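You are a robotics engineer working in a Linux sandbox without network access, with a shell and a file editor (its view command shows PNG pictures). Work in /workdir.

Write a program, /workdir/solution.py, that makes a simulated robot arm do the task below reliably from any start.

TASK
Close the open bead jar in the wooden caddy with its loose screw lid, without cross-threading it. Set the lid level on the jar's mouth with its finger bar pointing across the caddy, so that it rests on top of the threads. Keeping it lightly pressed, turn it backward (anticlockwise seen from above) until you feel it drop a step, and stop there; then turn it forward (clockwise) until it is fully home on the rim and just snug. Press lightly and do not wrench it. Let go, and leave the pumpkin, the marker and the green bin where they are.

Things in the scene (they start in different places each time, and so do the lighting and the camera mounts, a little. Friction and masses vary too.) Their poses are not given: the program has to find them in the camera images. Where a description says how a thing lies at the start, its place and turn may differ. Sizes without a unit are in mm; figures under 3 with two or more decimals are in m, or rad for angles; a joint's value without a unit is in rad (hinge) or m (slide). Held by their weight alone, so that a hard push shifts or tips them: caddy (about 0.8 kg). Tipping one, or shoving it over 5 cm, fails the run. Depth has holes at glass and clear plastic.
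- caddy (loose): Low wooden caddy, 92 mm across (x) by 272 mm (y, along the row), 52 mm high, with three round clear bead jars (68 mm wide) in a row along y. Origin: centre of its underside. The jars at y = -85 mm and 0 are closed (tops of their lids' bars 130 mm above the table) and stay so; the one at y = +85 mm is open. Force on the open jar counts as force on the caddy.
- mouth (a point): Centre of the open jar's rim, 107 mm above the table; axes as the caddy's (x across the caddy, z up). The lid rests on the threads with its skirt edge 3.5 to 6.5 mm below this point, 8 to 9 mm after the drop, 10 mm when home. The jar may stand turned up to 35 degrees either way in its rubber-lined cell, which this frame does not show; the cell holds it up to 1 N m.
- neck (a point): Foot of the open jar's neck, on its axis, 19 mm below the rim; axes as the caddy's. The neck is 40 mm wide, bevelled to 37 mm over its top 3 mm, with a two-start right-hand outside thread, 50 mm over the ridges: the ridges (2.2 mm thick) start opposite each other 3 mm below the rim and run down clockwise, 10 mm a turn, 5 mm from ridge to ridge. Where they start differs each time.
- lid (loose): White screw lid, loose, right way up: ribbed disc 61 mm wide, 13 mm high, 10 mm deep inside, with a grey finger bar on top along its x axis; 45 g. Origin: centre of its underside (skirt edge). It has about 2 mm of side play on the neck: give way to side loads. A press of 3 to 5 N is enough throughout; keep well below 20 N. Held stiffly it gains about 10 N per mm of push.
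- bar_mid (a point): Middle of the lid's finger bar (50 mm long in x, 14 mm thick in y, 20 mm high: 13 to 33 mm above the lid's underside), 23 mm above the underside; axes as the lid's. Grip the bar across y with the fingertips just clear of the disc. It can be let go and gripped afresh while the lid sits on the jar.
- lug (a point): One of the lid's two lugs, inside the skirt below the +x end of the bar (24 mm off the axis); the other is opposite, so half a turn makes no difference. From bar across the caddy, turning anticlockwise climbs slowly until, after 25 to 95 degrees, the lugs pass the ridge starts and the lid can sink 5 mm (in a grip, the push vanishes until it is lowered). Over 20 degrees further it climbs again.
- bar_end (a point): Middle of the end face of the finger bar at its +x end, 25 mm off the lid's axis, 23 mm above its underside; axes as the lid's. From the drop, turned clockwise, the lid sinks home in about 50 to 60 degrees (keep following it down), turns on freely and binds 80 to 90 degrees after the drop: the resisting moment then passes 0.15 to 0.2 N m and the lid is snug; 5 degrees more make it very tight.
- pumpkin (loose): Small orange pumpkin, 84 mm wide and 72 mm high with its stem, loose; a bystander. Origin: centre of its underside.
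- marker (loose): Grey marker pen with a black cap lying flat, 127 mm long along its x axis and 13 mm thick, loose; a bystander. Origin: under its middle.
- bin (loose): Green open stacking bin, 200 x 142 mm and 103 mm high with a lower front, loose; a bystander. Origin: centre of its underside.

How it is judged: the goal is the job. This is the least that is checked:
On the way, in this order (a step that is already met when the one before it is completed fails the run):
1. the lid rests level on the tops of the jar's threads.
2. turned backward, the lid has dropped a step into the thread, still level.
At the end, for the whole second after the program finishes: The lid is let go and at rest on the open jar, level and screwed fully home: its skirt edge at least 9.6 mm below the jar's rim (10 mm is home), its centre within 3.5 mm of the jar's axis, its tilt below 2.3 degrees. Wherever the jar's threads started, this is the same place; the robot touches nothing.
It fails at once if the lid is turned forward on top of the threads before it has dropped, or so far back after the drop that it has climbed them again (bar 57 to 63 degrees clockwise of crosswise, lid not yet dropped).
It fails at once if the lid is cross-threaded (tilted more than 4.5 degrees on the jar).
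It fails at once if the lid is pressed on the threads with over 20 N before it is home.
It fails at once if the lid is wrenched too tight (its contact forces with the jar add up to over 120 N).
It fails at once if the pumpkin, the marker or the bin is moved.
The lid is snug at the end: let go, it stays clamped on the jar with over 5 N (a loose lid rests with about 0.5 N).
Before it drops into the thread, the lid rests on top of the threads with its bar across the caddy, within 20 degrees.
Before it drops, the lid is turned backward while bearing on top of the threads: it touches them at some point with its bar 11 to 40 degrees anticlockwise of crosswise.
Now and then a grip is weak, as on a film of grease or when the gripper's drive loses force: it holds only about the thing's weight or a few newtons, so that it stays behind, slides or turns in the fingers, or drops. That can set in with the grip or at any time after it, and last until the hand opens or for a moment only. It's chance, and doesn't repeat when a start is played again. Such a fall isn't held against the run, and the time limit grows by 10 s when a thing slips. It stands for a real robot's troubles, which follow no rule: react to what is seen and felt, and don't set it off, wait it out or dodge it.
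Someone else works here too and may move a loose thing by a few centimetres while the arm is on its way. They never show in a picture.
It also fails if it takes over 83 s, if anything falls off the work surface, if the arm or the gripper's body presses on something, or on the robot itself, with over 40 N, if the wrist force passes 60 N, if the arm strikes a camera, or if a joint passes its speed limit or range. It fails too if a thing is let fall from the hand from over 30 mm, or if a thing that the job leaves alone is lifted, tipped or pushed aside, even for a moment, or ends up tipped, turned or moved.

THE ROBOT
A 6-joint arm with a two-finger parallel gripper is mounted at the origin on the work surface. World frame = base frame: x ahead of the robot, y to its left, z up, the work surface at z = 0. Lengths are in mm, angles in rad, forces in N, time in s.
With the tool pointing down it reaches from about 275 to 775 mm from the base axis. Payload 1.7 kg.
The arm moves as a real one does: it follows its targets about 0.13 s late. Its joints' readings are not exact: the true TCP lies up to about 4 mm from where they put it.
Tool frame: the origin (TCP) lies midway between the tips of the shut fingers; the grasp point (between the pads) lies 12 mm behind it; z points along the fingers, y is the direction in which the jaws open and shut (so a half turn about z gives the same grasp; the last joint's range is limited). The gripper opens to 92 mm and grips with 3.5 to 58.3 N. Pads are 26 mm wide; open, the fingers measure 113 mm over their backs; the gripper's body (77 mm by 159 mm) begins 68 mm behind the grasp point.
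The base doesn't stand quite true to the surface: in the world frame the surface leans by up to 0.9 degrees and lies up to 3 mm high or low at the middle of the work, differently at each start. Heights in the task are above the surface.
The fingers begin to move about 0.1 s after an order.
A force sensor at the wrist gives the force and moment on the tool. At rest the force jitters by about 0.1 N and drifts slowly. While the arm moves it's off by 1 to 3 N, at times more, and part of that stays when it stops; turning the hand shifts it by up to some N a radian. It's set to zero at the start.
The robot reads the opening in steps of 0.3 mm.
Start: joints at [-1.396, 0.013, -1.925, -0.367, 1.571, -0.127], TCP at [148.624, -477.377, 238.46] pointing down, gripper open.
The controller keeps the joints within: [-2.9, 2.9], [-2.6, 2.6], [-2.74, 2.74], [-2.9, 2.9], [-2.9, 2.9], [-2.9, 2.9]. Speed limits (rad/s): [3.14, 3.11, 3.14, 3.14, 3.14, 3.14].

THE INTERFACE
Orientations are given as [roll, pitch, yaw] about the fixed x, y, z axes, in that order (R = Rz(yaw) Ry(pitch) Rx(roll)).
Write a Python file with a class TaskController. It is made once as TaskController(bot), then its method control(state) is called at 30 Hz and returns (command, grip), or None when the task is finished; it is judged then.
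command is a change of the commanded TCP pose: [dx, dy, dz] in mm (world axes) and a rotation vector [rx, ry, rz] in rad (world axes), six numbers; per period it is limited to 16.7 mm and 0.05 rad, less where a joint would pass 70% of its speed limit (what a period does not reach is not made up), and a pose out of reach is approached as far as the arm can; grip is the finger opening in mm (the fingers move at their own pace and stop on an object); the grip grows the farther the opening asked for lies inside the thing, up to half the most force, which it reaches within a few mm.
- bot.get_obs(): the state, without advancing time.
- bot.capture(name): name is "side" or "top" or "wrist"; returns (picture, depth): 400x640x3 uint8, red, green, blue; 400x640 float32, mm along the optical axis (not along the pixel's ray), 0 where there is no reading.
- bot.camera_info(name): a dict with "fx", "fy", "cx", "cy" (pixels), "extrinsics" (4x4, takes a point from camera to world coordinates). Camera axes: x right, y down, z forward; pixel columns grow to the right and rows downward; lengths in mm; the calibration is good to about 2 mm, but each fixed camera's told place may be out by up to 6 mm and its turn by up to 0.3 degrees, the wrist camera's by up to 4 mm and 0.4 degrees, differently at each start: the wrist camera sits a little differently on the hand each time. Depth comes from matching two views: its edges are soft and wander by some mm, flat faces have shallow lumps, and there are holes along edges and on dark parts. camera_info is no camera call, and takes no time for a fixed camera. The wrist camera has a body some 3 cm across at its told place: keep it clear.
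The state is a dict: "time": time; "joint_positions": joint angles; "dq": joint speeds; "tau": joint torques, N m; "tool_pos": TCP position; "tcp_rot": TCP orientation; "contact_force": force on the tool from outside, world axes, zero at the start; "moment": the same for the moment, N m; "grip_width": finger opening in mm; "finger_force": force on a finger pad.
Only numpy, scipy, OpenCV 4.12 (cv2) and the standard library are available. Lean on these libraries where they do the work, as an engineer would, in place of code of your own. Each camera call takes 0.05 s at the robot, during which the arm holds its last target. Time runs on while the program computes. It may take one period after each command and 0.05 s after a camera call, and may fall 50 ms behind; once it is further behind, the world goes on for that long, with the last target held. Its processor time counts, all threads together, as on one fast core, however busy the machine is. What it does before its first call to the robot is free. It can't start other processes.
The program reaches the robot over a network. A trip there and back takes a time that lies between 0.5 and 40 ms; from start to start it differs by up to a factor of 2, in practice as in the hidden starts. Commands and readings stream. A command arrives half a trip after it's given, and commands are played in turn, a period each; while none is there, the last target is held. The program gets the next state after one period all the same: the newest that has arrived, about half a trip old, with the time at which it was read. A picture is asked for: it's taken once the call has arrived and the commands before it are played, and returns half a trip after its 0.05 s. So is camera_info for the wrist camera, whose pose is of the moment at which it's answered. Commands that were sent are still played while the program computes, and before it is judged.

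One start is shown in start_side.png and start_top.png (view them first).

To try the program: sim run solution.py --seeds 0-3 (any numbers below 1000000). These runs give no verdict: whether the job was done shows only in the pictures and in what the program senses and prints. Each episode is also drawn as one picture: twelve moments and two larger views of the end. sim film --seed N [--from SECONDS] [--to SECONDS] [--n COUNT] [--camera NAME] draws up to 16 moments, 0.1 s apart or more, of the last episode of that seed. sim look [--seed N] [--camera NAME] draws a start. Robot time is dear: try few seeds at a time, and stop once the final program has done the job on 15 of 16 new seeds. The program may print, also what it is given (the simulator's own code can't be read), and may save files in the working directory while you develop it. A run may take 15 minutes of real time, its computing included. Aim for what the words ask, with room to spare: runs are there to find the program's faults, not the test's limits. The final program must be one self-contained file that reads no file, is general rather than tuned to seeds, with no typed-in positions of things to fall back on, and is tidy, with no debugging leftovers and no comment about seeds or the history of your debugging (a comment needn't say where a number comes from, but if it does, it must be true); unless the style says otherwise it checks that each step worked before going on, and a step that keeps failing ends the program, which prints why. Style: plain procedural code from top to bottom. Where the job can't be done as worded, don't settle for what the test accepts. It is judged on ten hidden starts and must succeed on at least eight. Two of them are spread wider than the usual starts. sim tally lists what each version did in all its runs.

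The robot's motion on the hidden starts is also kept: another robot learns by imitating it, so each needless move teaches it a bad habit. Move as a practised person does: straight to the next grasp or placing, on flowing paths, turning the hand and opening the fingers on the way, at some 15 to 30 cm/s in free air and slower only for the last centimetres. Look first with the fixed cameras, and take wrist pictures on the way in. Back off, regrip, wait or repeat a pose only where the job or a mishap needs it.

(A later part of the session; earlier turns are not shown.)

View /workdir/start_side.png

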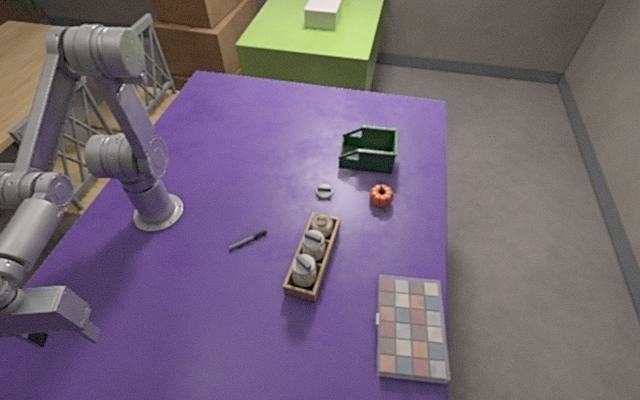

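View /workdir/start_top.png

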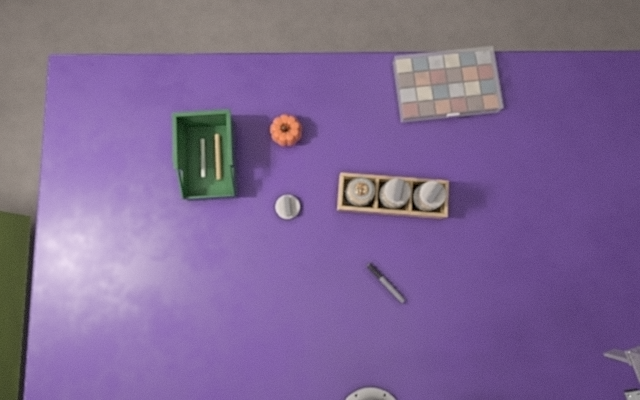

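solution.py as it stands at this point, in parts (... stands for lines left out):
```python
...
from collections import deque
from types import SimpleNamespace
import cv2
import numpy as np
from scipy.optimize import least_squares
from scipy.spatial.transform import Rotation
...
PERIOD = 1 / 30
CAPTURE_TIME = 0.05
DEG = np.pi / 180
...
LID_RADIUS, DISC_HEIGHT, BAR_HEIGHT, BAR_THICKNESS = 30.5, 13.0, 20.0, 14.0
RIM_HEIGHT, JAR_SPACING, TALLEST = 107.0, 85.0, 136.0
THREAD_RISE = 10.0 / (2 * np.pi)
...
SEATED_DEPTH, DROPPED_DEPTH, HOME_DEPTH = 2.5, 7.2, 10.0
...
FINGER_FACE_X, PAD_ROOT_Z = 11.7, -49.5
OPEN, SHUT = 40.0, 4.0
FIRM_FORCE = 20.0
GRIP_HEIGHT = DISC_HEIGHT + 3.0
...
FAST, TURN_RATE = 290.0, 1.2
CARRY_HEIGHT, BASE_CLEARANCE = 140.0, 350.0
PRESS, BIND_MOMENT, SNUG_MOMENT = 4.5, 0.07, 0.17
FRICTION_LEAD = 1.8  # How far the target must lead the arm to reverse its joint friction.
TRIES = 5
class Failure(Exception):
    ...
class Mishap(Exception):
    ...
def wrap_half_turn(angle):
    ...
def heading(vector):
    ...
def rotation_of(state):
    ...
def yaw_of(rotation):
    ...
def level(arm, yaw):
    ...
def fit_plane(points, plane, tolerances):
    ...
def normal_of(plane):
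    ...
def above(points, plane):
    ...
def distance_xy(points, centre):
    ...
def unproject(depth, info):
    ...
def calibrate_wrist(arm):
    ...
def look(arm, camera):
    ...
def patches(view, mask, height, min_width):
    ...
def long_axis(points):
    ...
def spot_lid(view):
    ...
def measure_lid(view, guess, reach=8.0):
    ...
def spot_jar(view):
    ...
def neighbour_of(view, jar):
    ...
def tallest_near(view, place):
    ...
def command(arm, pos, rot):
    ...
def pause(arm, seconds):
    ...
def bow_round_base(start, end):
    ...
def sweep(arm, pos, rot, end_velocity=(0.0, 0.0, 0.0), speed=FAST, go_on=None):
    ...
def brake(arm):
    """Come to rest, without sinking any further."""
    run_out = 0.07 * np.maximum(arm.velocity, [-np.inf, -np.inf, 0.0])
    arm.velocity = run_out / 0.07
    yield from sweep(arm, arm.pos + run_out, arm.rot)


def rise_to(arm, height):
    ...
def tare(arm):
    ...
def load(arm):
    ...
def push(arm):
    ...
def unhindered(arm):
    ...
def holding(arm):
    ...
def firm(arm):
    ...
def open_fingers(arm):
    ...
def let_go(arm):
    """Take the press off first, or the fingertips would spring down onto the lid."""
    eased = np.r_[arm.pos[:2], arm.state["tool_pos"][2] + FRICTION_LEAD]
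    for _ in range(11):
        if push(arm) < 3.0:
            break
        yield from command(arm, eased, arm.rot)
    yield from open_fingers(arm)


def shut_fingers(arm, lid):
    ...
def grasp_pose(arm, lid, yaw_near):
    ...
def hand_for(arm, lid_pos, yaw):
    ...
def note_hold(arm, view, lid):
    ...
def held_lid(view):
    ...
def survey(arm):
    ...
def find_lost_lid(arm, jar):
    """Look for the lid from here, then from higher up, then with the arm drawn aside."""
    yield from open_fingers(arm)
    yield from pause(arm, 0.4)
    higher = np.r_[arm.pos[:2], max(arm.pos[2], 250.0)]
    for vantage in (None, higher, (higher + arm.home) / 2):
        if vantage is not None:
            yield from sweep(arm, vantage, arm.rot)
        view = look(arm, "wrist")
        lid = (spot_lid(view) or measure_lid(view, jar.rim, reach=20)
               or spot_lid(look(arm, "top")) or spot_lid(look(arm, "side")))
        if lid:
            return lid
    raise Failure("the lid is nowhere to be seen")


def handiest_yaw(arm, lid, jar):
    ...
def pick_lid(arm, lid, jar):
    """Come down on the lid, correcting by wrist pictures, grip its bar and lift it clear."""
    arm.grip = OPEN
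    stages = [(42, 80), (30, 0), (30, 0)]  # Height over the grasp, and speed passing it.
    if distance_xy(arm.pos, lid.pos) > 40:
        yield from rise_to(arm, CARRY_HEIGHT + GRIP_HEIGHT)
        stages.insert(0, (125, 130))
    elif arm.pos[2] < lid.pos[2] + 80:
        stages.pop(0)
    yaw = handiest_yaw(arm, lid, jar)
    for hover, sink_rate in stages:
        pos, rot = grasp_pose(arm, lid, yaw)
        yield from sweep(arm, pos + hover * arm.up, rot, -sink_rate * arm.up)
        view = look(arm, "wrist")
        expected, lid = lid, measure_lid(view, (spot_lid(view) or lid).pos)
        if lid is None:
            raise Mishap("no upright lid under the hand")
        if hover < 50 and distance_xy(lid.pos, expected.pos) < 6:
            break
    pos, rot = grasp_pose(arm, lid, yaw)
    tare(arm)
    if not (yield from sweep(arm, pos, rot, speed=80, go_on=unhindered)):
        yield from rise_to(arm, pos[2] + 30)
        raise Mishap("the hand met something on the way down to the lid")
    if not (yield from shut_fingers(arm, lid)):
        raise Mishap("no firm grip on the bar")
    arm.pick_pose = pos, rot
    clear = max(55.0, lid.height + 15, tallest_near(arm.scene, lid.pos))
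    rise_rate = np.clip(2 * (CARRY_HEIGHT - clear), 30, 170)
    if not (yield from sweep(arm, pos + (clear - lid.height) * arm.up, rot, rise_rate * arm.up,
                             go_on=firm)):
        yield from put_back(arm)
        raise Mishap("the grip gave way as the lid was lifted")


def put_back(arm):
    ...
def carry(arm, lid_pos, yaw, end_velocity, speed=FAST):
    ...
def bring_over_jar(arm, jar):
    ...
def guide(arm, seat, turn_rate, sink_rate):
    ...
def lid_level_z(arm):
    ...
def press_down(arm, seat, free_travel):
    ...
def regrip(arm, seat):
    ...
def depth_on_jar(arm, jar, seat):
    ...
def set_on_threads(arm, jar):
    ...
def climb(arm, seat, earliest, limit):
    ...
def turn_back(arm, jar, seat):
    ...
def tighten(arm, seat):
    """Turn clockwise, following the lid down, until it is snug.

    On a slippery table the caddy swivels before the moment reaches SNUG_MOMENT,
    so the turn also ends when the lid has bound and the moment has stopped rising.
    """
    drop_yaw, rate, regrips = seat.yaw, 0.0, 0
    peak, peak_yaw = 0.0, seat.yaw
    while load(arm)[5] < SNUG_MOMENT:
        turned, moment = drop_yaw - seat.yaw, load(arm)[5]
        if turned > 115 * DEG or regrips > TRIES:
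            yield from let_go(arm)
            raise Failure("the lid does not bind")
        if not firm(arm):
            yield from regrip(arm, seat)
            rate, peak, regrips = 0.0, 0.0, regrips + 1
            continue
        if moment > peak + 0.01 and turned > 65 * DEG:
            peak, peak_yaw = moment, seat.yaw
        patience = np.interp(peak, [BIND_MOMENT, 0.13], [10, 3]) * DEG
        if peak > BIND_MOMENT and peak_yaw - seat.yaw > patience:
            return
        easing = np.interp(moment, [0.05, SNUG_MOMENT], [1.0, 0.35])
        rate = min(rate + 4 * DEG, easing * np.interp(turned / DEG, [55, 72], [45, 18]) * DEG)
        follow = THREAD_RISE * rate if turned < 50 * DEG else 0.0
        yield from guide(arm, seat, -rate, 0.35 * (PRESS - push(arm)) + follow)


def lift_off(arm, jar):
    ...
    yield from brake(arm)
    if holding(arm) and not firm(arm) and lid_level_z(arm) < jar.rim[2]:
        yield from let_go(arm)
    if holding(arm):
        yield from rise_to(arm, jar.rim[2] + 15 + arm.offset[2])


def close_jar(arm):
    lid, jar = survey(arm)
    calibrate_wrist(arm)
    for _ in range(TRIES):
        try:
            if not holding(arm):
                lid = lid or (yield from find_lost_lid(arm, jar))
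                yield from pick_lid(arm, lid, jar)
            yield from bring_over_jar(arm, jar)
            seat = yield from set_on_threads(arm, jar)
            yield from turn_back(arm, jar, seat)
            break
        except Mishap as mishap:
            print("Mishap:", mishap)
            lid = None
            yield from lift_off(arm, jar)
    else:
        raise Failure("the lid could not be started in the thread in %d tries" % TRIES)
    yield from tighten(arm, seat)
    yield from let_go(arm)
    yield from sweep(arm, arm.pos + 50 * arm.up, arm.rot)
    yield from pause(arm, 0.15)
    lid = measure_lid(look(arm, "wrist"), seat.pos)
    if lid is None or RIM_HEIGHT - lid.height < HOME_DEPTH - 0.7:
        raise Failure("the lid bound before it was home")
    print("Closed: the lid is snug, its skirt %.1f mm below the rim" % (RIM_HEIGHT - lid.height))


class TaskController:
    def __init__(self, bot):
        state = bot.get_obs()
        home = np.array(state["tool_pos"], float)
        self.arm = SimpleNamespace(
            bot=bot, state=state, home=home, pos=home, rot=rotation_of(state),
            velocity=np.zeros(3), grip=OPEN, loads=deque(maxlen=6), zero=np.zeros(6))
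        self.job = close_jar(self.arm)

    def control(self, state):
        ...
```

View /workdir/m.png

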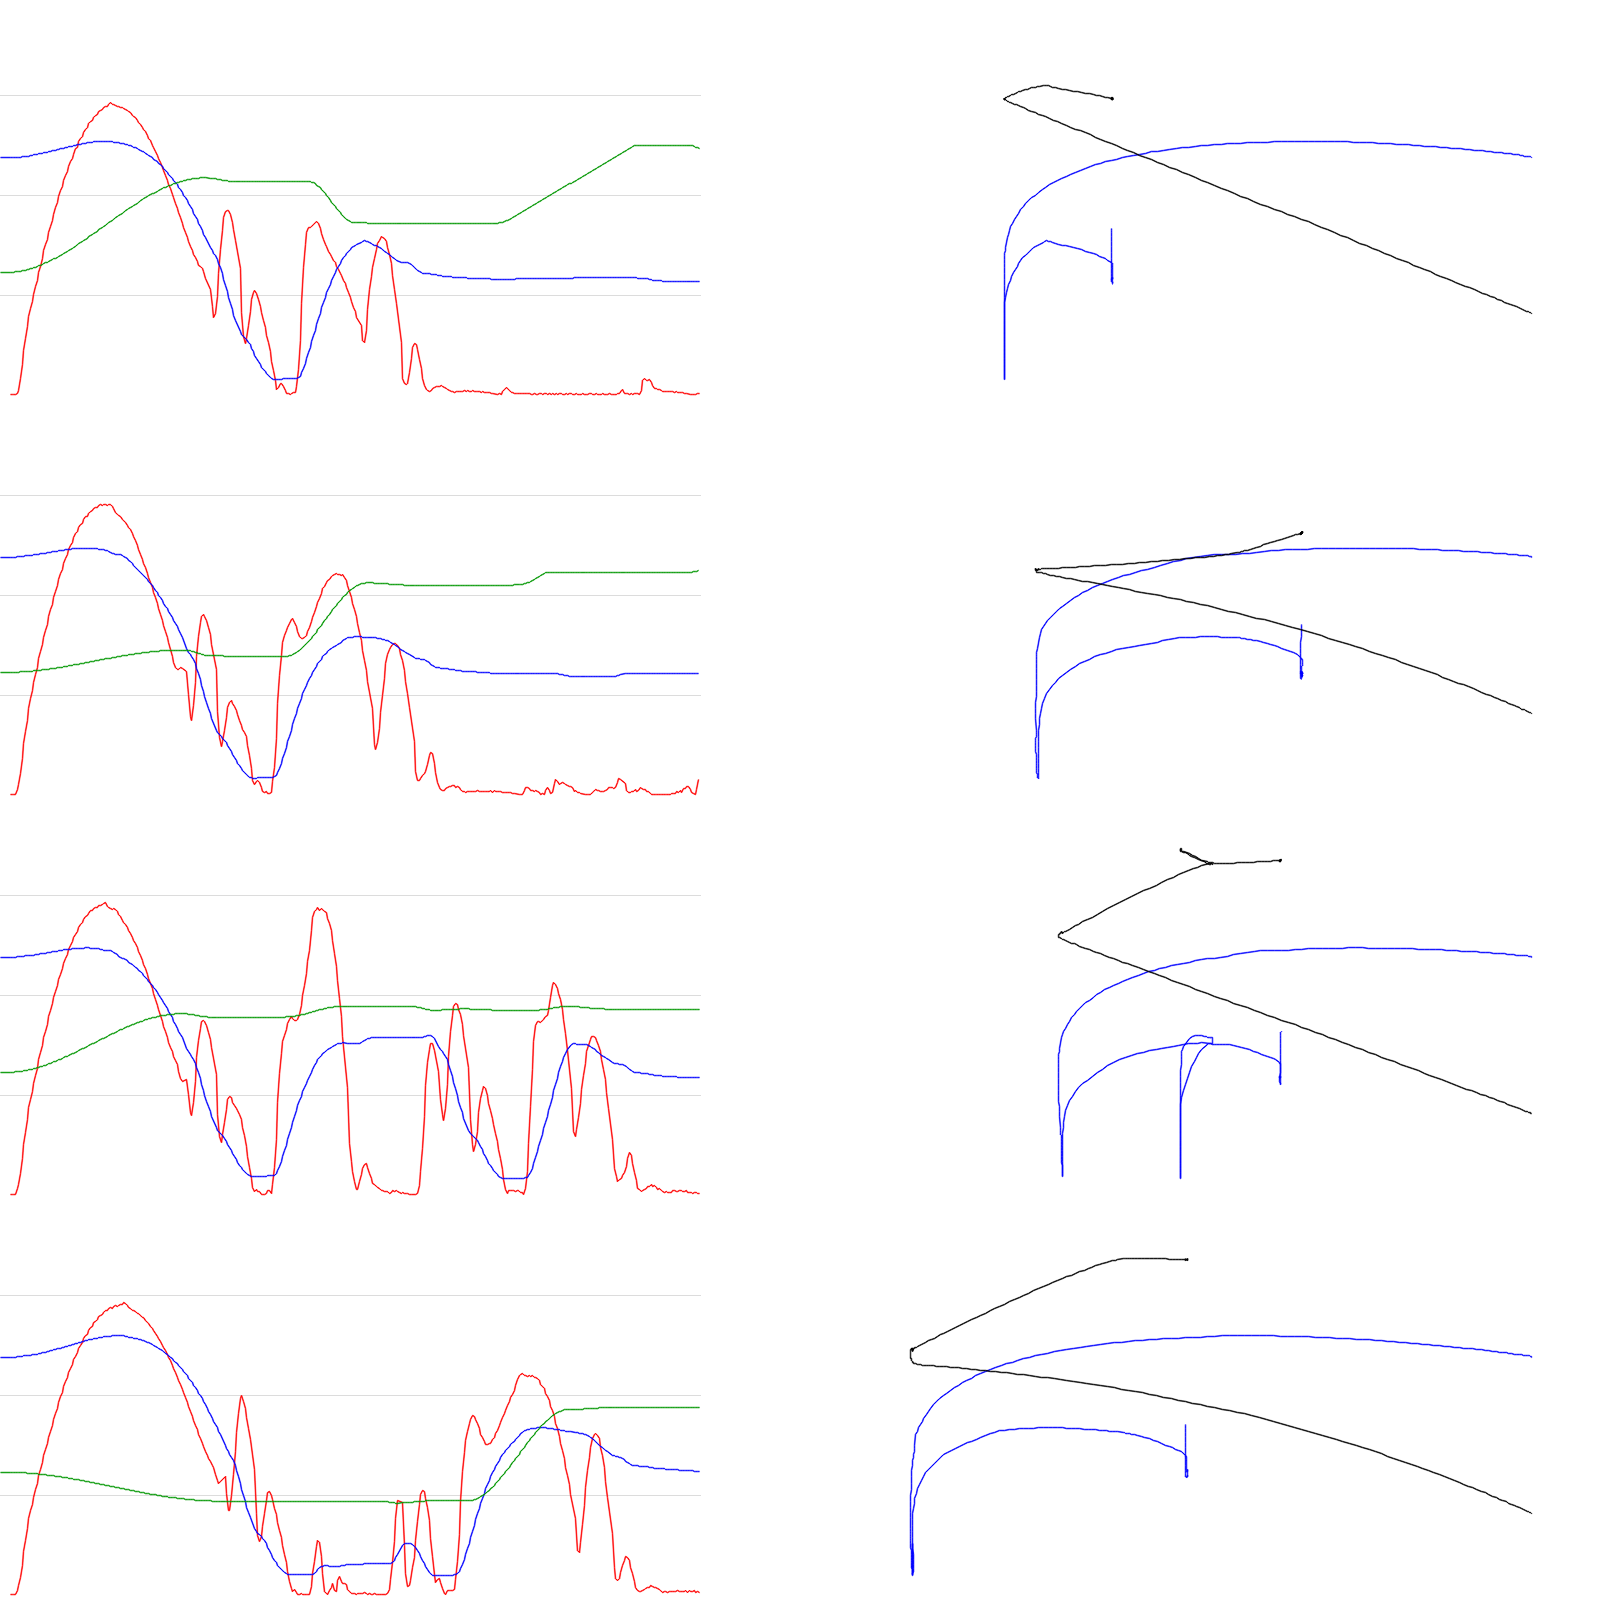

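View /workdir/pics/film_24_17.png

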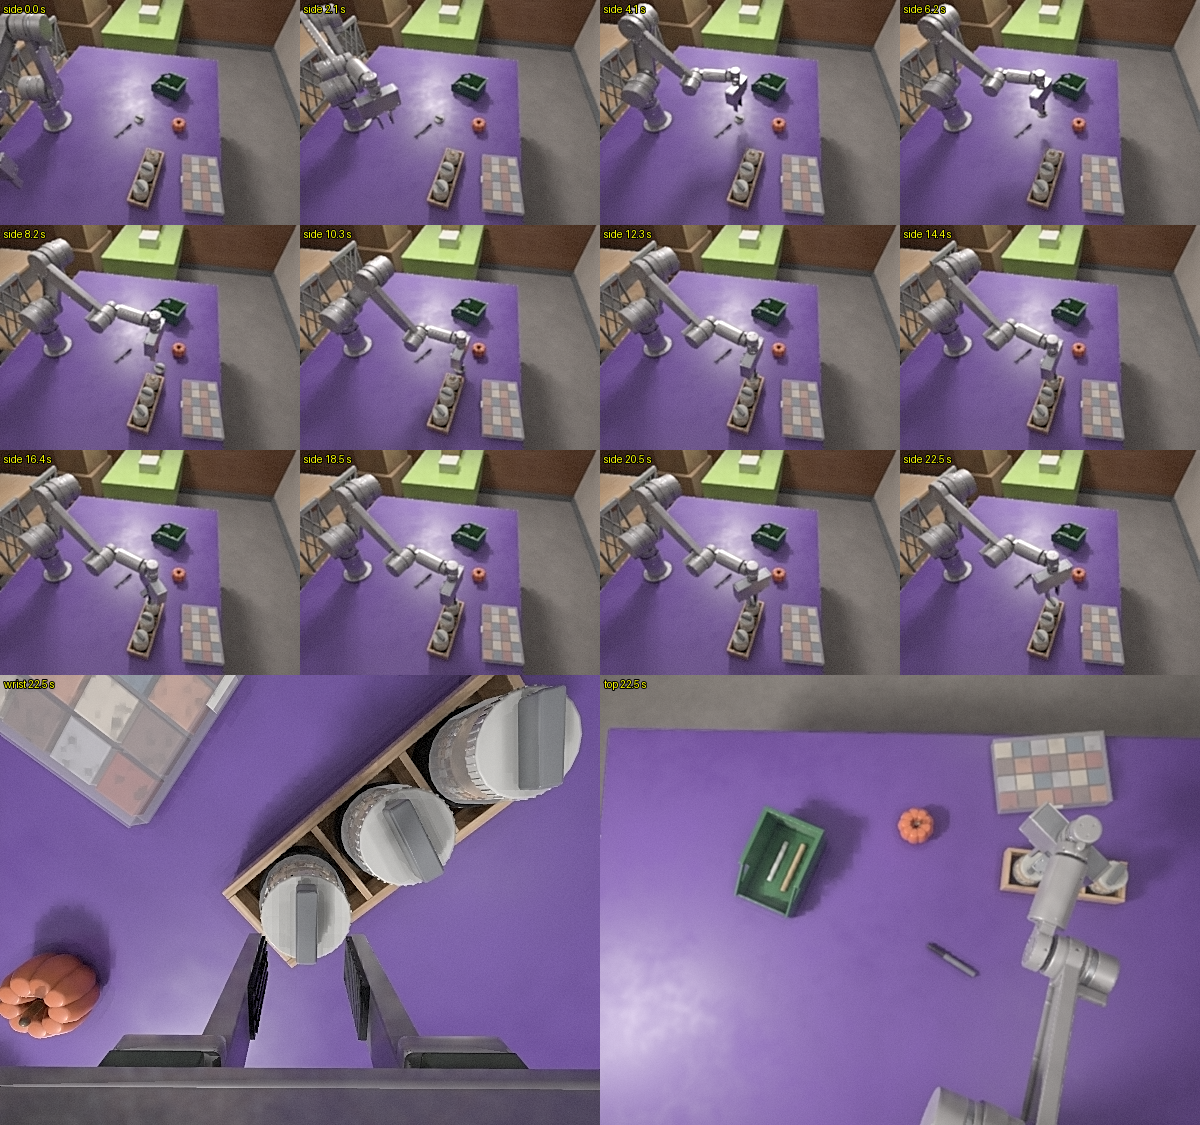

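```bash
cd /workdir; python3 - <<'E'
s=open('solution.py').read()
s=s.replace('''    run_out = 0.07 * np.maximum(arm.velocity, [-np.inf, -np.inf, 0.0])
    arm.velocity = run_out / 0.07
    yield from sweep(arm, arm.pos + run_out, arm.rot)
''','''    arm.velocity[2] = max(arm.velocity[2], 0.0)
    yield from sweep(arm, arm.pos + 0.07 * arm.velocity, arm.rot)
''')
s=s.replace('''    arm.pick_pose = pos, rot
''','')
s=s.replace('''    pos, rot = grasp_pose(arm, lid, yaw)
    tare(arm)
''','''    pos, rot = arm.pick_pose = grasp_pose(arm, lid, yaw)
    tare(arm)
''')
s=s.replace('''    """Turn clockwise, following the lid down, until it is snug.
''','''    """Turn clockwise, following the lid down, until it is snug; return the moment reached.
''')
s=s.replace('''peak_yaw - seat.yaw > patience:
            return
''','''peak_yaw - seat.yaw > patience:
            return peak
''')
s=s.replace(''' + follow)

''',''' + follow)
    return load(arm)[5]

''')
a=s.index("    yield from tighten(arm, seat)");b=s.index("class TaskController")
s=s[:a]+'''    moment = yield from tighten(arm, seat)
    yield from let_go(arm)
    yield from sweep(arm, arm.pos + 50 * arm.up, arm.rot)
    yield from pause(arm, 0.15)
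    view = look(arm, "wrist")
    lid, closed = measure_lid(view, seat.pos), neighbour_of(view, jar)
    if lid is None:
        raise Failure("the lid is not on the jar after letting go of it")
    proud = lid.height - (closed.height if closed else RIM_HEIGHT - HOME_DEPTH)
    if proud > 0.5:
        raise Failure("the lid bound %.1f mm short of home" % proud)
    print("Closed: snug at %.2f N m, %+.1f mm from home height" % (moment, proud))


'''+s[b:]
s=s.replace('''def close_jar(arm):
''','''# ---------------------------------------------------------------- the job

def close_jar(arm):
''')
s=s.replace("    yield from open_fingers(arm)\n    yield from pause(arm, 0.4)","    yield from open_fingers(arm)\n    yield from pause(arm, 0.4)  # A fallen lid needs a moment to settle.")
s=s.replace('''        self.arm = SimpleNamespace(
''','''        # pos, rot, velocity and grip are what has been commanded; state is what was read.
        self.arm = SimpleNamespace(
''')
open('solution.py','w').write(s)
E
awk 'length>100' solution.py; sed -n 15,50p solution.py; sed -n '/^# -* moving/,$p' solution.py; sim run solution.py --seeds 100-107 | grep -v drawn
```

```text

PERIOD = 1 / 30
CAPTURE_TIME = 0.05
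DEG = np.pi / 180

# The things.
LID_RADIUS, DISC_HEIGHT, BAR_HEIGHT, BAR_THICKNESS = 30.5, 13.0, 20.0, 14.0
RIM_HEIGHT, JAR_SPACING, TALLEST = 107.0, 85.0, 136.0
THREAD_RISE = 10.0 / (2 * np.pi)
# Depth of the lid's skirt below the rim: at least on the threads, at least once dropped, home.
SEATED_DEPTH, DROPPED_DEPTH, HOME_DEPTH = 2.5, 7.2, 10.0

# The hand. Finger landmarks are in the tool frame, as the wrist camera shows them.
FINGER_FACE_X, PAD_ROOT_Z = 11.7, -49.5
OPEN, SHUT = 40.0, 4.0
FIRM_FORCE = 20.0
GRIP_HEIGHT = DISC_HEIGHT + 3.0

# The motion.
FAST, TURN_RATE = 290.0, 1.2
CARRY_HEIGHT, BASE_CLEARANCE = 140.0, 350.0
PRESS, BIND_MOMENT, SNUG_MOMENT = 4.5, 0.07, 0.17
FRICTION_LEAD = 1.8  # How far the target must lead the arm to reverse its joint friction.
TRIES = 5


class Failure(Exception):
    """The job cannot go on."""


class Mishap(Exception):
    """A step went wrong and may be tried again."""


# ---------------------------------------------------------------- geometry

# ---------------------------------------------------------------- moving

def command(arm, pos, rot):
    """Spend one period heading for this pose."""
    shift, turn = pos - arm.pos, (rot * arm.rot.inv()).as_rotvec()
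    shift = shift * min(1.0, 16.0 / max(np.linalg.norm(shift), 1e-9))
    turn = turn * min(1.0, 0.049 / max(np.linalg.norm(turn), 1e-9))
    arm.pos, arm.rot = arm.pos + shift, Rotation.from_rotvec(turn) * arm.rot
    arm.velocity = shift / PERIOD
    yield np.r_[shift, turn], arm.grip


def pause(arm, seconds):
    for _ in range(round(seconds / PERIOD)):
        yield from command(arm, arm.pos, arm.rot)


def bow_round_base(start, end):
    """Outward bow that keeps a straight path within the arm's inner reach."""
    line = np.linspace(start[:2], end[:2], 21)
    radii = np.linalg.norm(line, axis=1)
    shortfall = max(0.0, min(BASE_CLEARANCE, radii[0], radii[-1]) - radii.min())
    return np.r_[shortfall * line[radii.argmin()] / radii.min(), 0.0]


def sweep(arm, pos, rot, end_velocity=(0.0, 0.0, 0.0), speed=FAST, go_on=None):
    """Follow a cubic from the present pose and velocity; brake and return False once
    go_on(arm) no longer holds."""
    start, start_rot, start_velocity = arm.pos, arm.rot, arm.velocity
    gap, end_velocity, bow = pos - start, np.asarray(end_velocity), bow_round_base(start, pos)
    turn = (rot * start_rot.inv()).as_rotvec()
    distance = np.linalg.norm(gap)
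    carried = max(0.0, (start_velocity + end_velocity) @ gap / max(distance, 1e-9))
    seconds = max(1.5 * distance / (speed + carried / 4), 1.5 * np.linalg.norm(turn) / TURN_RATE,
                  np.sqrt(distance / 300), 0.2)
    steps = int(np.ceil(seconds / PERIOD))
    for u in np.arange(1, steps + 1) / steps:
        ease = u * u * (3 - 2 * u)
        drift = steps * PERIOD * u * (1 - u) * ((1 - u) * start_velocity - u * end_velocity)
        yield from command(arm, start + ease * (gap + 4 * (1 - ease) * bow) + drift,
                           Rotation.from_rotvec(ease * turn) * start_rot)
        if go_on and not go_on(arm):
            yield from brake(arm)
            return False
    return True


def brake(arm):
    """Come to rest, without sinking any further."""
    arm.velocity[2] = max(arm.velocity[2], 0.0)
    yield from sweep(arm, arm.pos + 0.07 * arm.velocity, arm.rot)


def rise_to(arm, height):
    if arm.pos[2] < height:
        yield from sweep(arm, np.r_[arm.pos[:2], height], arm.rot)


def tare(arm):
    arm.zero = np.mean(arm.loads, axis=0)


def load(arm):
    """Force and moment on the tool since the last tare, smoothed over two readings."""
    return np.mean(list(arm.loads)[-2:], axis=0) - arm.zero


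def push(arm):
    return load(arm)[2]


def unhindered(arm):
    return push(arm) < 7.0


# ---------------------------------------------------------------- gripping

def holding(arm):
    return arm.grip == SHUT and BAR_THICKNESS - 3 < arm.state["grip_width"] < BAR_THICKNESS + 10


def firm(arm):
    """The bar lies flat between the pads and is well squeezed."""
    return (abs(arm.state["grip_width"] - BAR_THICKNESS) < 1.2
            and arm.state["finger_force"] > FIRM_FORCE)


def open_fingers(arm):
    arm.grip = OPEN
    for _ in range(30):
        yield from pause(arm, PERIOD)
        if arm.state["grip_width"] > BAR_THICKNESS + 8:
            return


def let_go(arm):
    """Take the press off first, or the fingertips would spring down onto the lid."""
    eased = np.r_[arm.pos[:2], arm.state["tool_pos"][2] + FRICTION_LEAD]
    for _ in range(11):
        if push(arm) < 3.0:
            break
        yield from command(arm, eased, arm.rot)
    yield from open_fingers(arm)


def shut_fingers(arm, lid):
    """Close on the bar of a lid the hand is centred on; return whether the grip is firm."""
    arm.grip = SHUT
    for _ in range(24):
        yield from pause(arm, PERIOD)
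        if arm.state["grip_width"] < BAR_THICKNESS + 1.2:
            break
    yield from pause(arm, 0.1)
    x, _, z = rotation_of(arm.state).inv().apply(lid.pos - arm.state["tool_pos"])
    arm.offset, arm.skew = np.array([x, 0.0, z]), 0.0
    return firm(arm)


def grasp_pose(arm, lid, yaw_near):
    yaw = yaw_near + wrap_half_turn(lid.yaw - yaw_near)
    return lid.pos + GRIP_HEIGHT * arm.up, level(arm, yaw)


def hand_for(arm, lid_pos, yaw):
    """Tool pose that holds the lid level with its underside's centre at lid_pos."""
    rot = level(arm, yaw) * Rotation.from_rotvec([0.0, -arm.skew, 0.0])
    return lid_pos - rot.apply(arm.offset), rot


def note_hold(arm, view, lid):
    """Record how the lid sits in the fingers; return whether it has slipped there."""
    offset = view.tool_rot.inv().apply(lid.pos - view.tool_pos)
    normal = view.tool_rot.inv().apply(lid.normal)
    skew = np.arctan2(-normal[0], -normal[2])
    slid = abs(offset[2] - arm.offset[2]) > 1.5
    arm.offset, arm.skew = offset, skew if abs(skew) > 1.5 * DEG else 0.0
    return slid or abs(skew) > 2.5 * DEG or np.abs(offset - [0, 0, GRIP_HEIGHT]).max() > 3.5


def held_lid(view):
    for drop in (2.0, 11.0):
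        guess = view.tool_pos + view.tool_rot.apply([0.0, 0.0, GRIP_HEIGHT + drop])
        lid = measure_lid(view, guess, reach=14)
        if lid:
            return lid
    return None


# ---------------------------------------------------------------- fetching the lid

def survey(arm):
    """Find the lid and the open jar with the fixed cameras."""
    for _ in range(TRIES):
        top, side = look(arm, "top"), look(arm, "side")
        lid, jar = spot_lid(top) or spot_lid(side), spot_jar(top) or spot_jar(side)
        if lid and jar:
            arm.scene, arm.up = top, (normal_of(top.table) + normal_of(side.table)) / 2
            return lid, jar
    raise Failure("the fixed cameras do not show the " + ("open jar" if lid else "lid"))


def find_lost_lid(arm, jar):
    """Look for the lid from here, then from higher up, then with the arm drawn aside."""
    yield from open_fingers(arm)
    yield from pause(arm, 0.4)  # A fallen lid needs a moment to settle.
    higher = np.r_[arm.pos[:2], max(arm.pos[2], 250.0)]
    for vantage in (None, higher, (higher + arm.home) / 2):
        if vantage is not None:
            yield from sweep(arm, vantage, arm.rot)
        view = look(arm, "wrist")
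        lid = (spot_lid(view) or measure_lid(view, jar.rim, reach=20)
               or spot_lid(look(arm, "top")) or spot_lid(look(arm, "side")))
        if lid:
            return lid
    raise Failure("the lid is nowhere to be seen")


def handiest_yaw(arm, lid, jar):
    """Of the ways round to grip the bar, the one in the wrist's range that needs least turning."""
    options = lid.yaw + np.pi * np.array([-1, 0, 1])
    options = options[np.abs(options - heading(lid.pos)) < 140 * DEG]
    return min(options, key=lambda yaw: abs(yaw - yaw_of(arm.rot)) + 1.5 * abs(yaw - jar.yaw))


def pick_lid(arm, lid, jar):
    """Come down on the lid, correcting by wrist pictures, grip its bar and lift it clear."""
    arm.grip = OPEN
    stages = [(42, 80), (30, 0), (30, 0)]  # Height over the grasp, and speed passing it.
    if distance_xy(arm.pos, lid.pos) > 40:
        yield from rise_to(arm, CARRY_HEIGHT + GRIP_HEIGHT)
        stages.insert(0, (125, 130))
    elif arm.pos[2] < lid.pos[2] + 80:
        stages.pop(0)
    yaw = handiest_yaw(arm, lid, jar)
    for hover, sink_rate in stages:
        pos, rot = grasp_pose(arm, lid, yaw)
        yield from sweep(arm, pos + hover * arm.up, rot, -sink_rate * arm.up)
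        view = look(arm, "wrist")
        expected, lid = lid, measure_lid(view, (spot_lid(view) or lid).pos)
        if lid is None:
            raise Mishap("no upright lid under the hand")
        if hover < 50 and distance_xy(lid.pos, expected.pos) < 6:
            break
    pos, rot = arm.pick_pose = grasp_pose(arm, lid, yaw)
    tare(arm)
    if not (yield from sweep(arm, pos, rot, speed=80, go_on=unhindered)):
        yield from rise_to(arm, pos[2] + 30)
        raise Mishap("the hand met something on the way down to the lid")
    if not (yield from shut_fingers(arm, lid)):
        raise Mishap("no firm grip on the bar")
    clear = max(55.0, lid.height + 15, tallest_near(arm.scene, lid.pos))
    rise_rate = np.clip(2 * (CARRY_HEIGHT - clear), 30, 170)
    if not (yield from sweep(arm, pos + (clear - lid.height) * arm.up, rot, rise_rate * arm.up,
                             go_on=firm)):
        yield from put_back(arm)
        raise Mishap("the grip gave way as the lid was lifted")


def put_back(arm):
    """Set a badly held lid down where it was picked up, and let go."""
    pos, rot = arm.pick_pose
    if holding(arm) and distance_xy(arm.pos, pos) > 10:
        yield from rise_to(arm, CARRY_HEIGHT + GRIP_HEIGHT)
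        yield from sweep(arm, np.r_[pos[:2], arm.pos[2]], rot, go_on=holding)
    if holding(arm) and arm.pos[2] > pos[2] + 20:
        yield from sweep(arm, pos + 20 * arm.up, rot, go_on=holding)
    tare(arm)
    while holding(arm) and push(arm) < 3 and arm.pos[2] > pos[2]:
        yield from command(arm, arm.pos - 18 * PERIOD * arm.up, arm.rot)
    yield from let_go(arm)


def carry(arm, lid_pos, yaw, end_velocity, speed=FAST):
    """Take the lid to a place, check how it is held there, and return the wrist view."""
    if not (yield from sweep(arm, *hand_for(arm, lid_pos, yaw), end_velocity, speed, holding)):
        raise Mishap("the lid fell from the hand")
    view = look(arm, "wrist")
    lid = held_lid(view)
    if lid is None:
        yield from put_back(arm)
        raise Mishap("the lid hangs askew in the hand")
    note_hold(arm, view, lid)
    return view


def bring_over_jar(arm, jar):
    """Sight the mouth on the way in, then centre the lid just over it. Updates jar."""
    for along, across in ((80, -10), (115, -30), (70, -70)):
        beside = along * jar.along + level(arm, jar.yaw).apply([across, 0.0, 0.0])
        spot = jar.rim + beside + (CARRY_HEIGHT - RIM_HEIGHT) * arm.up
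        view = yield from carry(arm, spot, jar.yaw, -60 * beside / np.linalg.norm(beside))
        seen = spot_jar(view)
        before = seen and neighbour_of(view, seen)
        if before:
            break
    else:
        raise Failure("the wrist camera does not show the open jar")
    jar.rim, jar.along, jar.yaw = seen.rim, seen.along, seen.yaw
    view = yield from carry(arm, jar.rim + 10 * arm.up, jar.yaw, -25 * arm.up, speed=160)
    # The lid now hides the mouth, but the next jar shows whether the caddy has stayed put.
    now = neighbour_of(view, jar)
    if (now is None or distance_xy(now.pos, before.pos) > 2.8
            or abs(wrap_half_turn(now.yaw - before.yaw)) > 5 * DEG):
        raise Mishap("the caddy has moved")


# ---------------------------------------------------------------- screwing it on

def guide(arm, seat, turn_rate, sink_rate):
    """One period of turning the lid about its axis and lowering it, yielding to side loads."""
    side = load(arm)[:2]
    size = max(np.linalg.norm(side), 1e-9)
    seat.pos[:2] += side / size * np.clip(1.2 * (size - 2.0), 0.0, 5.0) * PERIOD
    seat.pos -= sink_rate * PERIOD * arm.up
    seat.yaw += turn_rate * PERIOD
    yield from command(arm, *hand_for(arm, seat.pos, seat.yaw))


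def lid_level_z(arm):
    """Height of the lid's underside by the arm's own readings."""
    return (arm.state["tool_pos"] + rotation_of(arm.state).apply(arm.offset))[2]


def press_down(arm, seat, free_travel):
    """Lower the lid until it bears on the jar, briskly over the first free_travel mm."""
    start = lid_level_z(arm)
    while holding(arm) and start - lid_level_z(arm) < 24:
        if push(arm) > 1.5:
            yield from pause(arm, 0.13)
            if push(arm) > 2.2:
                return
        yield from guide(arm, seat, 0.0, 7.0 if start - lid_level_z(arm) < free_travel else 3.5)


def regrip(arm, seat):
    """Let go of the lid on the jar and grip it afresh; return its depth below the rim."""
    print("Gripping the lid afresh: the grip was weak or had slipped")
    for _ in range(TRIES):
        yield from let_go(arm)
        lid = measure_lid(look(arm, "wrist"), seat.pos)
        if lid is None:
            raise Failure("the lid is not on the jar after letting go of it")
        seat.yaw += wrap_half_turn(lid.yaw - seat.yaw)
        yield from sweep(arm, *grasp_pose(arm, lid, seat.yaw), speed=40)
        yield from pause(arm, 0.2)
        tare(arm)
        if (yield from shut_fingers(arm, lid)):
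            seat.pos = arm.pos + arm.rot.apply(arm.offset)
            return RIM_HEIGHT - lid.height
    raise Failure("the grip on the bar stays weak")


def depth_on_jar(arm, jar, seat):
    """See how far the lid's skirt is below the rim, and mend the grip if it has slipped."""
    view = look(arm, "wrist")
    lid = measure_lid(view, np.r_[seat.pos[:2], jar.rim[2] - 5])
    if lid is None:
        raise Mishap("the lid is not on the jar")
    depth = RIM_HEIGHT - lid.height
    if depth < SEATED_DEPTH or lid.normal @ arm.up < np.cos(3.5 * DEG):
        raise Mishap("the lid does not sit level on the threads")
    if note_hold(arm, view, lid) or not firm(arm):
        seat.pos = lid.pos
        return (yield from regrip(arm, seat))
    seat.pos = arm.pos + arm.rot.apply(arm.offset)
    return depth


def set_on_threads(arm, jar):
    """Lower the lid onto the threads, bar crosswise; return its seat (commanded place and yaw)."""
    seat = SimpleNamespace(pos=jar.rim + 0.5 * arm.up, yaw=jar.yaw)
    yield from sweep(arm, *hand_for(arm, seat.pos, seat.yaw), -7 * arm.up, 35, holding)
    tare(arm)
    yield from press_down(arm, seat, lid_level_z(arm) - jar.rim[2] + 1.0)
    if not holding(arm):
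        yield from pause(arm, 0.3)
    yield from depth_on_jar(arm, jar, seat)
    return seat


def climb(arm, seat, earliest, limit):
    """Turn anticlockwise under a light press until the lid loses its footing or the grip fails."""
    rate, recent, crest = 0.0, deque([push(arm)], maxlen=10), lid_level_z(arm)
    while seat.yaw < limit and firm(arm) and lid_level_z(arm) > crest - 2.5:
        if seat.yaw > earliest and push(arm) < np.clip(np.median(recent) - 3.0, 0.9, 2.0):
            return
        if abs(arm.state["joint_positions"][5]) > 2.8:
            raise Failure("the wrist has run out of travel")
        recent.append(push(arm))
        rate, crest = min(rate + 2.5 * DEG, 30 * DEG), max(crest, lid_level_z(arm))
        yield from guide(arm, seat, rate, 0.5 * (PRESS - push(arm)) - THREAD_RISE * rate)


def turn_back(arm, jar, seat):
    """Turn the lid backward until it is felt, and then seen, to have dropped into the thread."""
    limit, lead = jar.yaw + 106 * DEG, FRICTION_LEAD
    for _ in range(2 * TRIES):
        # The lid must climb: unless the target leads it, joint friction adds to the press.
        seat.pos[2] = lid_level_z(arm) + lead * np.clip(push(arm) / PRESS, 0.0, 1.0)
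        yield from climb(arm, seat, max(jar.yaw + 20 * DEG, seat.yaw + 10 * DEG), limit)
        if firm(arm):
            seat.pos[2] = min(seat.pos[2], lid_level_z(arm) - FRICTION_LEAD / 2)
            yield from press_down(arm, seat, 2.0)
        if (yield from depth_on_jar(arm, jar, seat)) > DROPPED_DEPTH:
            return
        if seat.yaw >= limit:
            break
        lead *= 0.4
    raise Mishap("the lid did not drop into the thread")


def tighten(arm, seat):
    """Turn clockwise, following the lid down, until it is snug; return the moment reached.

    On a slippery table the caddy swivels before the moment reaches SNUG_MOMENT,
    so the turn also ends when the lid has bound and the moment has stopped rising.
    """
    drop_yaw, rate, regrips = seat.yaw, 0.0, 0
    peak, peak_yaw = 0.0, seat.yaw
    while load(arm)[5] < SNUG_MOMENT:
        turned, moment = drop_yaw - seat.yaw, load(arm)[5]
        if turned > 115 * DEG or regrips > TRIES:
            yield from let_go(arm)
            raise Failure("the lid does not bind")
        if not firm(arm):
            yield from regrip(arm, seat)
            rate, peak, regrips = 0.0, 0.0, regrips + 1
            continue
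        if moment > peak + 0.01 and turned > 65 * DEG:
            peak, peak_yaw = moment, seat.yaw
        patience = np.interp(peak, [BIND_MOMENT, 0.13], [10, 3]) * DEG
        if peak > BIND_MOMENT and peak_yaw - seat.yaw > patience:
            return peak
        easing = np.interp(moment, [0.05, SNUG_MOMENT], [1.0, 0.35])
        rate = min(rate + 4 * DEG, easing * np.interp(turned / DEG, [55, 72], [45, 18]) * DEG)
        follow = THREAD_RISE * rate if turned < 50 * DEG else 0.0
        yield from guide(arm, seat, -rate, 0.35 * (PRESS - push(arm)) + follow)
    return load(arm)[5]


def lift_off(arm, jar):
    """After a mishap, take a lid that is still in the hand up clear of the jars."""
    yield from brake(arm)
    if holding(arm) and not firm(arm) and lid_level_z(arm) < jar.rim[2]:
        yield from let_go(arm)
    if holding(arm):
        yield from rise_to(arm, jar.rim[2] + 15 + arm.offset[2])


# ---------------------------------------------------------------- the job

def close_jar(arm):
    lid, jar = survey(arm)
    calibrate_wrist(arm)
    for _ in range(TRIES):
        try:
            if not holding(arm):
                lid = lid or (yield from find_lost_lid(arm, jar))
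                yield from pick_lid(arm, lid, jar)
            yield from bring_over_jar(arm, jar)
            seat = yield from set_on_threads(arm, jar)
            yield from turn_back(arm, jar, seat)
            break
        except Mishap as mishap:
            print("Mishap:", mishap)
            lid = None
            yield from lift_off(arm, jar)
    else:
        raise Failure("the lid could not be started in the thread in %d tries" % TRIES)
    moment = yield from tighten(arm, seat)
    yield from let_go(arm)
    yield from sweep(arm, arm.pos + 50 * arm.up, arm.rot)
    yield from pause(arm, 0.15)
    view = look(arm, "wrist")
    lid, closed = measure_lid(view, seat.pos), neighbour_of(view, jar)
    if lid is None:
        raise Failure("the lid is not on the jar after letting go of it")
    proud = lid.height - (closed.height if closed else RIM_HEIGHT - HOME_DEPTH)
    if proud > 0.5:
        raise Failure("the lid bound %.1f mm short of home" % proud)
    print("Closed: snug at %.2f N m, %+.1f mm from home height" % (moment, proud))


class TaskController:
    def __init__(self, bot):
        state = bot.get_obs()
        home = np.array(state["tool_pos"], float)
        # pos, rot, velocity and grip are what has been commanded; state is what was read.
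        self.arm = SimpleNamespace(
            bot=bot, state=state, home=home, pos=home, rot=rotation_of(state),
            velocity=np.zeros(3), grip=OPEN, loads=deque(maxlen=6), zero=np.zeros(6))
        self.job = close_jar(self.arm)

    def control(self, state):
        self.arm.state = state
        self.arm.loads.append(np.r_[state["contact_force"], state["moment"]])
        try:
            return next(self.job, None)
        except Failure as reason:
            print("Stopped:", reason)
            return None
seed 100: ran (20.91 s)
  peaks (forces smoothed over 0.04 s; joint_speed as a share of its limit): {'wrist_N': 8.65, 'joint_speed': 0.49}
  printed:
    Closed: snug at 0.18 N m, +0.0 mm from home height
seed 101: ran (20.67 s)
  peaks (forces smoothed over 0.04 s; joint_speed as a share of its limit): {'wrist_N': 8.48, 'joint_speed': 0.27}
  printed:
    Closed: snug at 0.17 N m, +0.1 mm from home height
seed 102: ran (20.14 s)
  peaks (forces smoothed over 0.04 s; joint_speed as a share of its limit): {'wrist_N': 7.42, 'joint_speed': 0.43}; upsets: ['lid was moved 26 mm at 2.9 s']
  printed:
    Closed: snug at 0.17 N m, +0.1 mm from home height
seed 103: ran (21.28 s)
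  peaks (forces smoothed over 0.04 s; joint_speed as a share of its limit): {'wrist_N': 7.15, 'joint_speed': 0.48}; upsets: ['lid was moved 18 mm at 2.8 s']
  printed:
    Closed: snug at 0.18 N m, +0.1 mm from home height
seed 104: ran (18.49 s)
  peaks (forces smoothed over 0.04 s; joint_speed as a share of its limit): {'wrist_N': 9.38, 'joint_speed': 0.37}
  printed:
    Closed: snug at 0.18 N m, +0.1 mm from home height
seed 105: ran (18.88 s)
  peaks (forces smoothed over 0.04 s; joint_speed as a share of its limit): {'wrist_N': 8.57, 'joint_speed': 0.38}; upsets: ['lid was moved 29 mm at 3.8 s']
  printed:
    Closed: snug at 0.18 N m, +0.1 mm from home height
seed 106: ran (21.21 s)
  peaks (forces smoothed over 0.04 s; joint_speed as a share of its limit): {'wrist_N': 7.33, 'joint_speed': 0.48}
  printed:
    Closed: snug at 0.18 N m, +0.0 mm from home height
seed 107: ran (18.51 s)
  peaks (forces smoothed over 0.04 s; joint_speed as a share of its limit): {'wrist_N': 7.97, 'joint_speed': 0.25}
  printed:
    Closed: snug at 0.18 N m, +0.1 mm from home height
8 run
```

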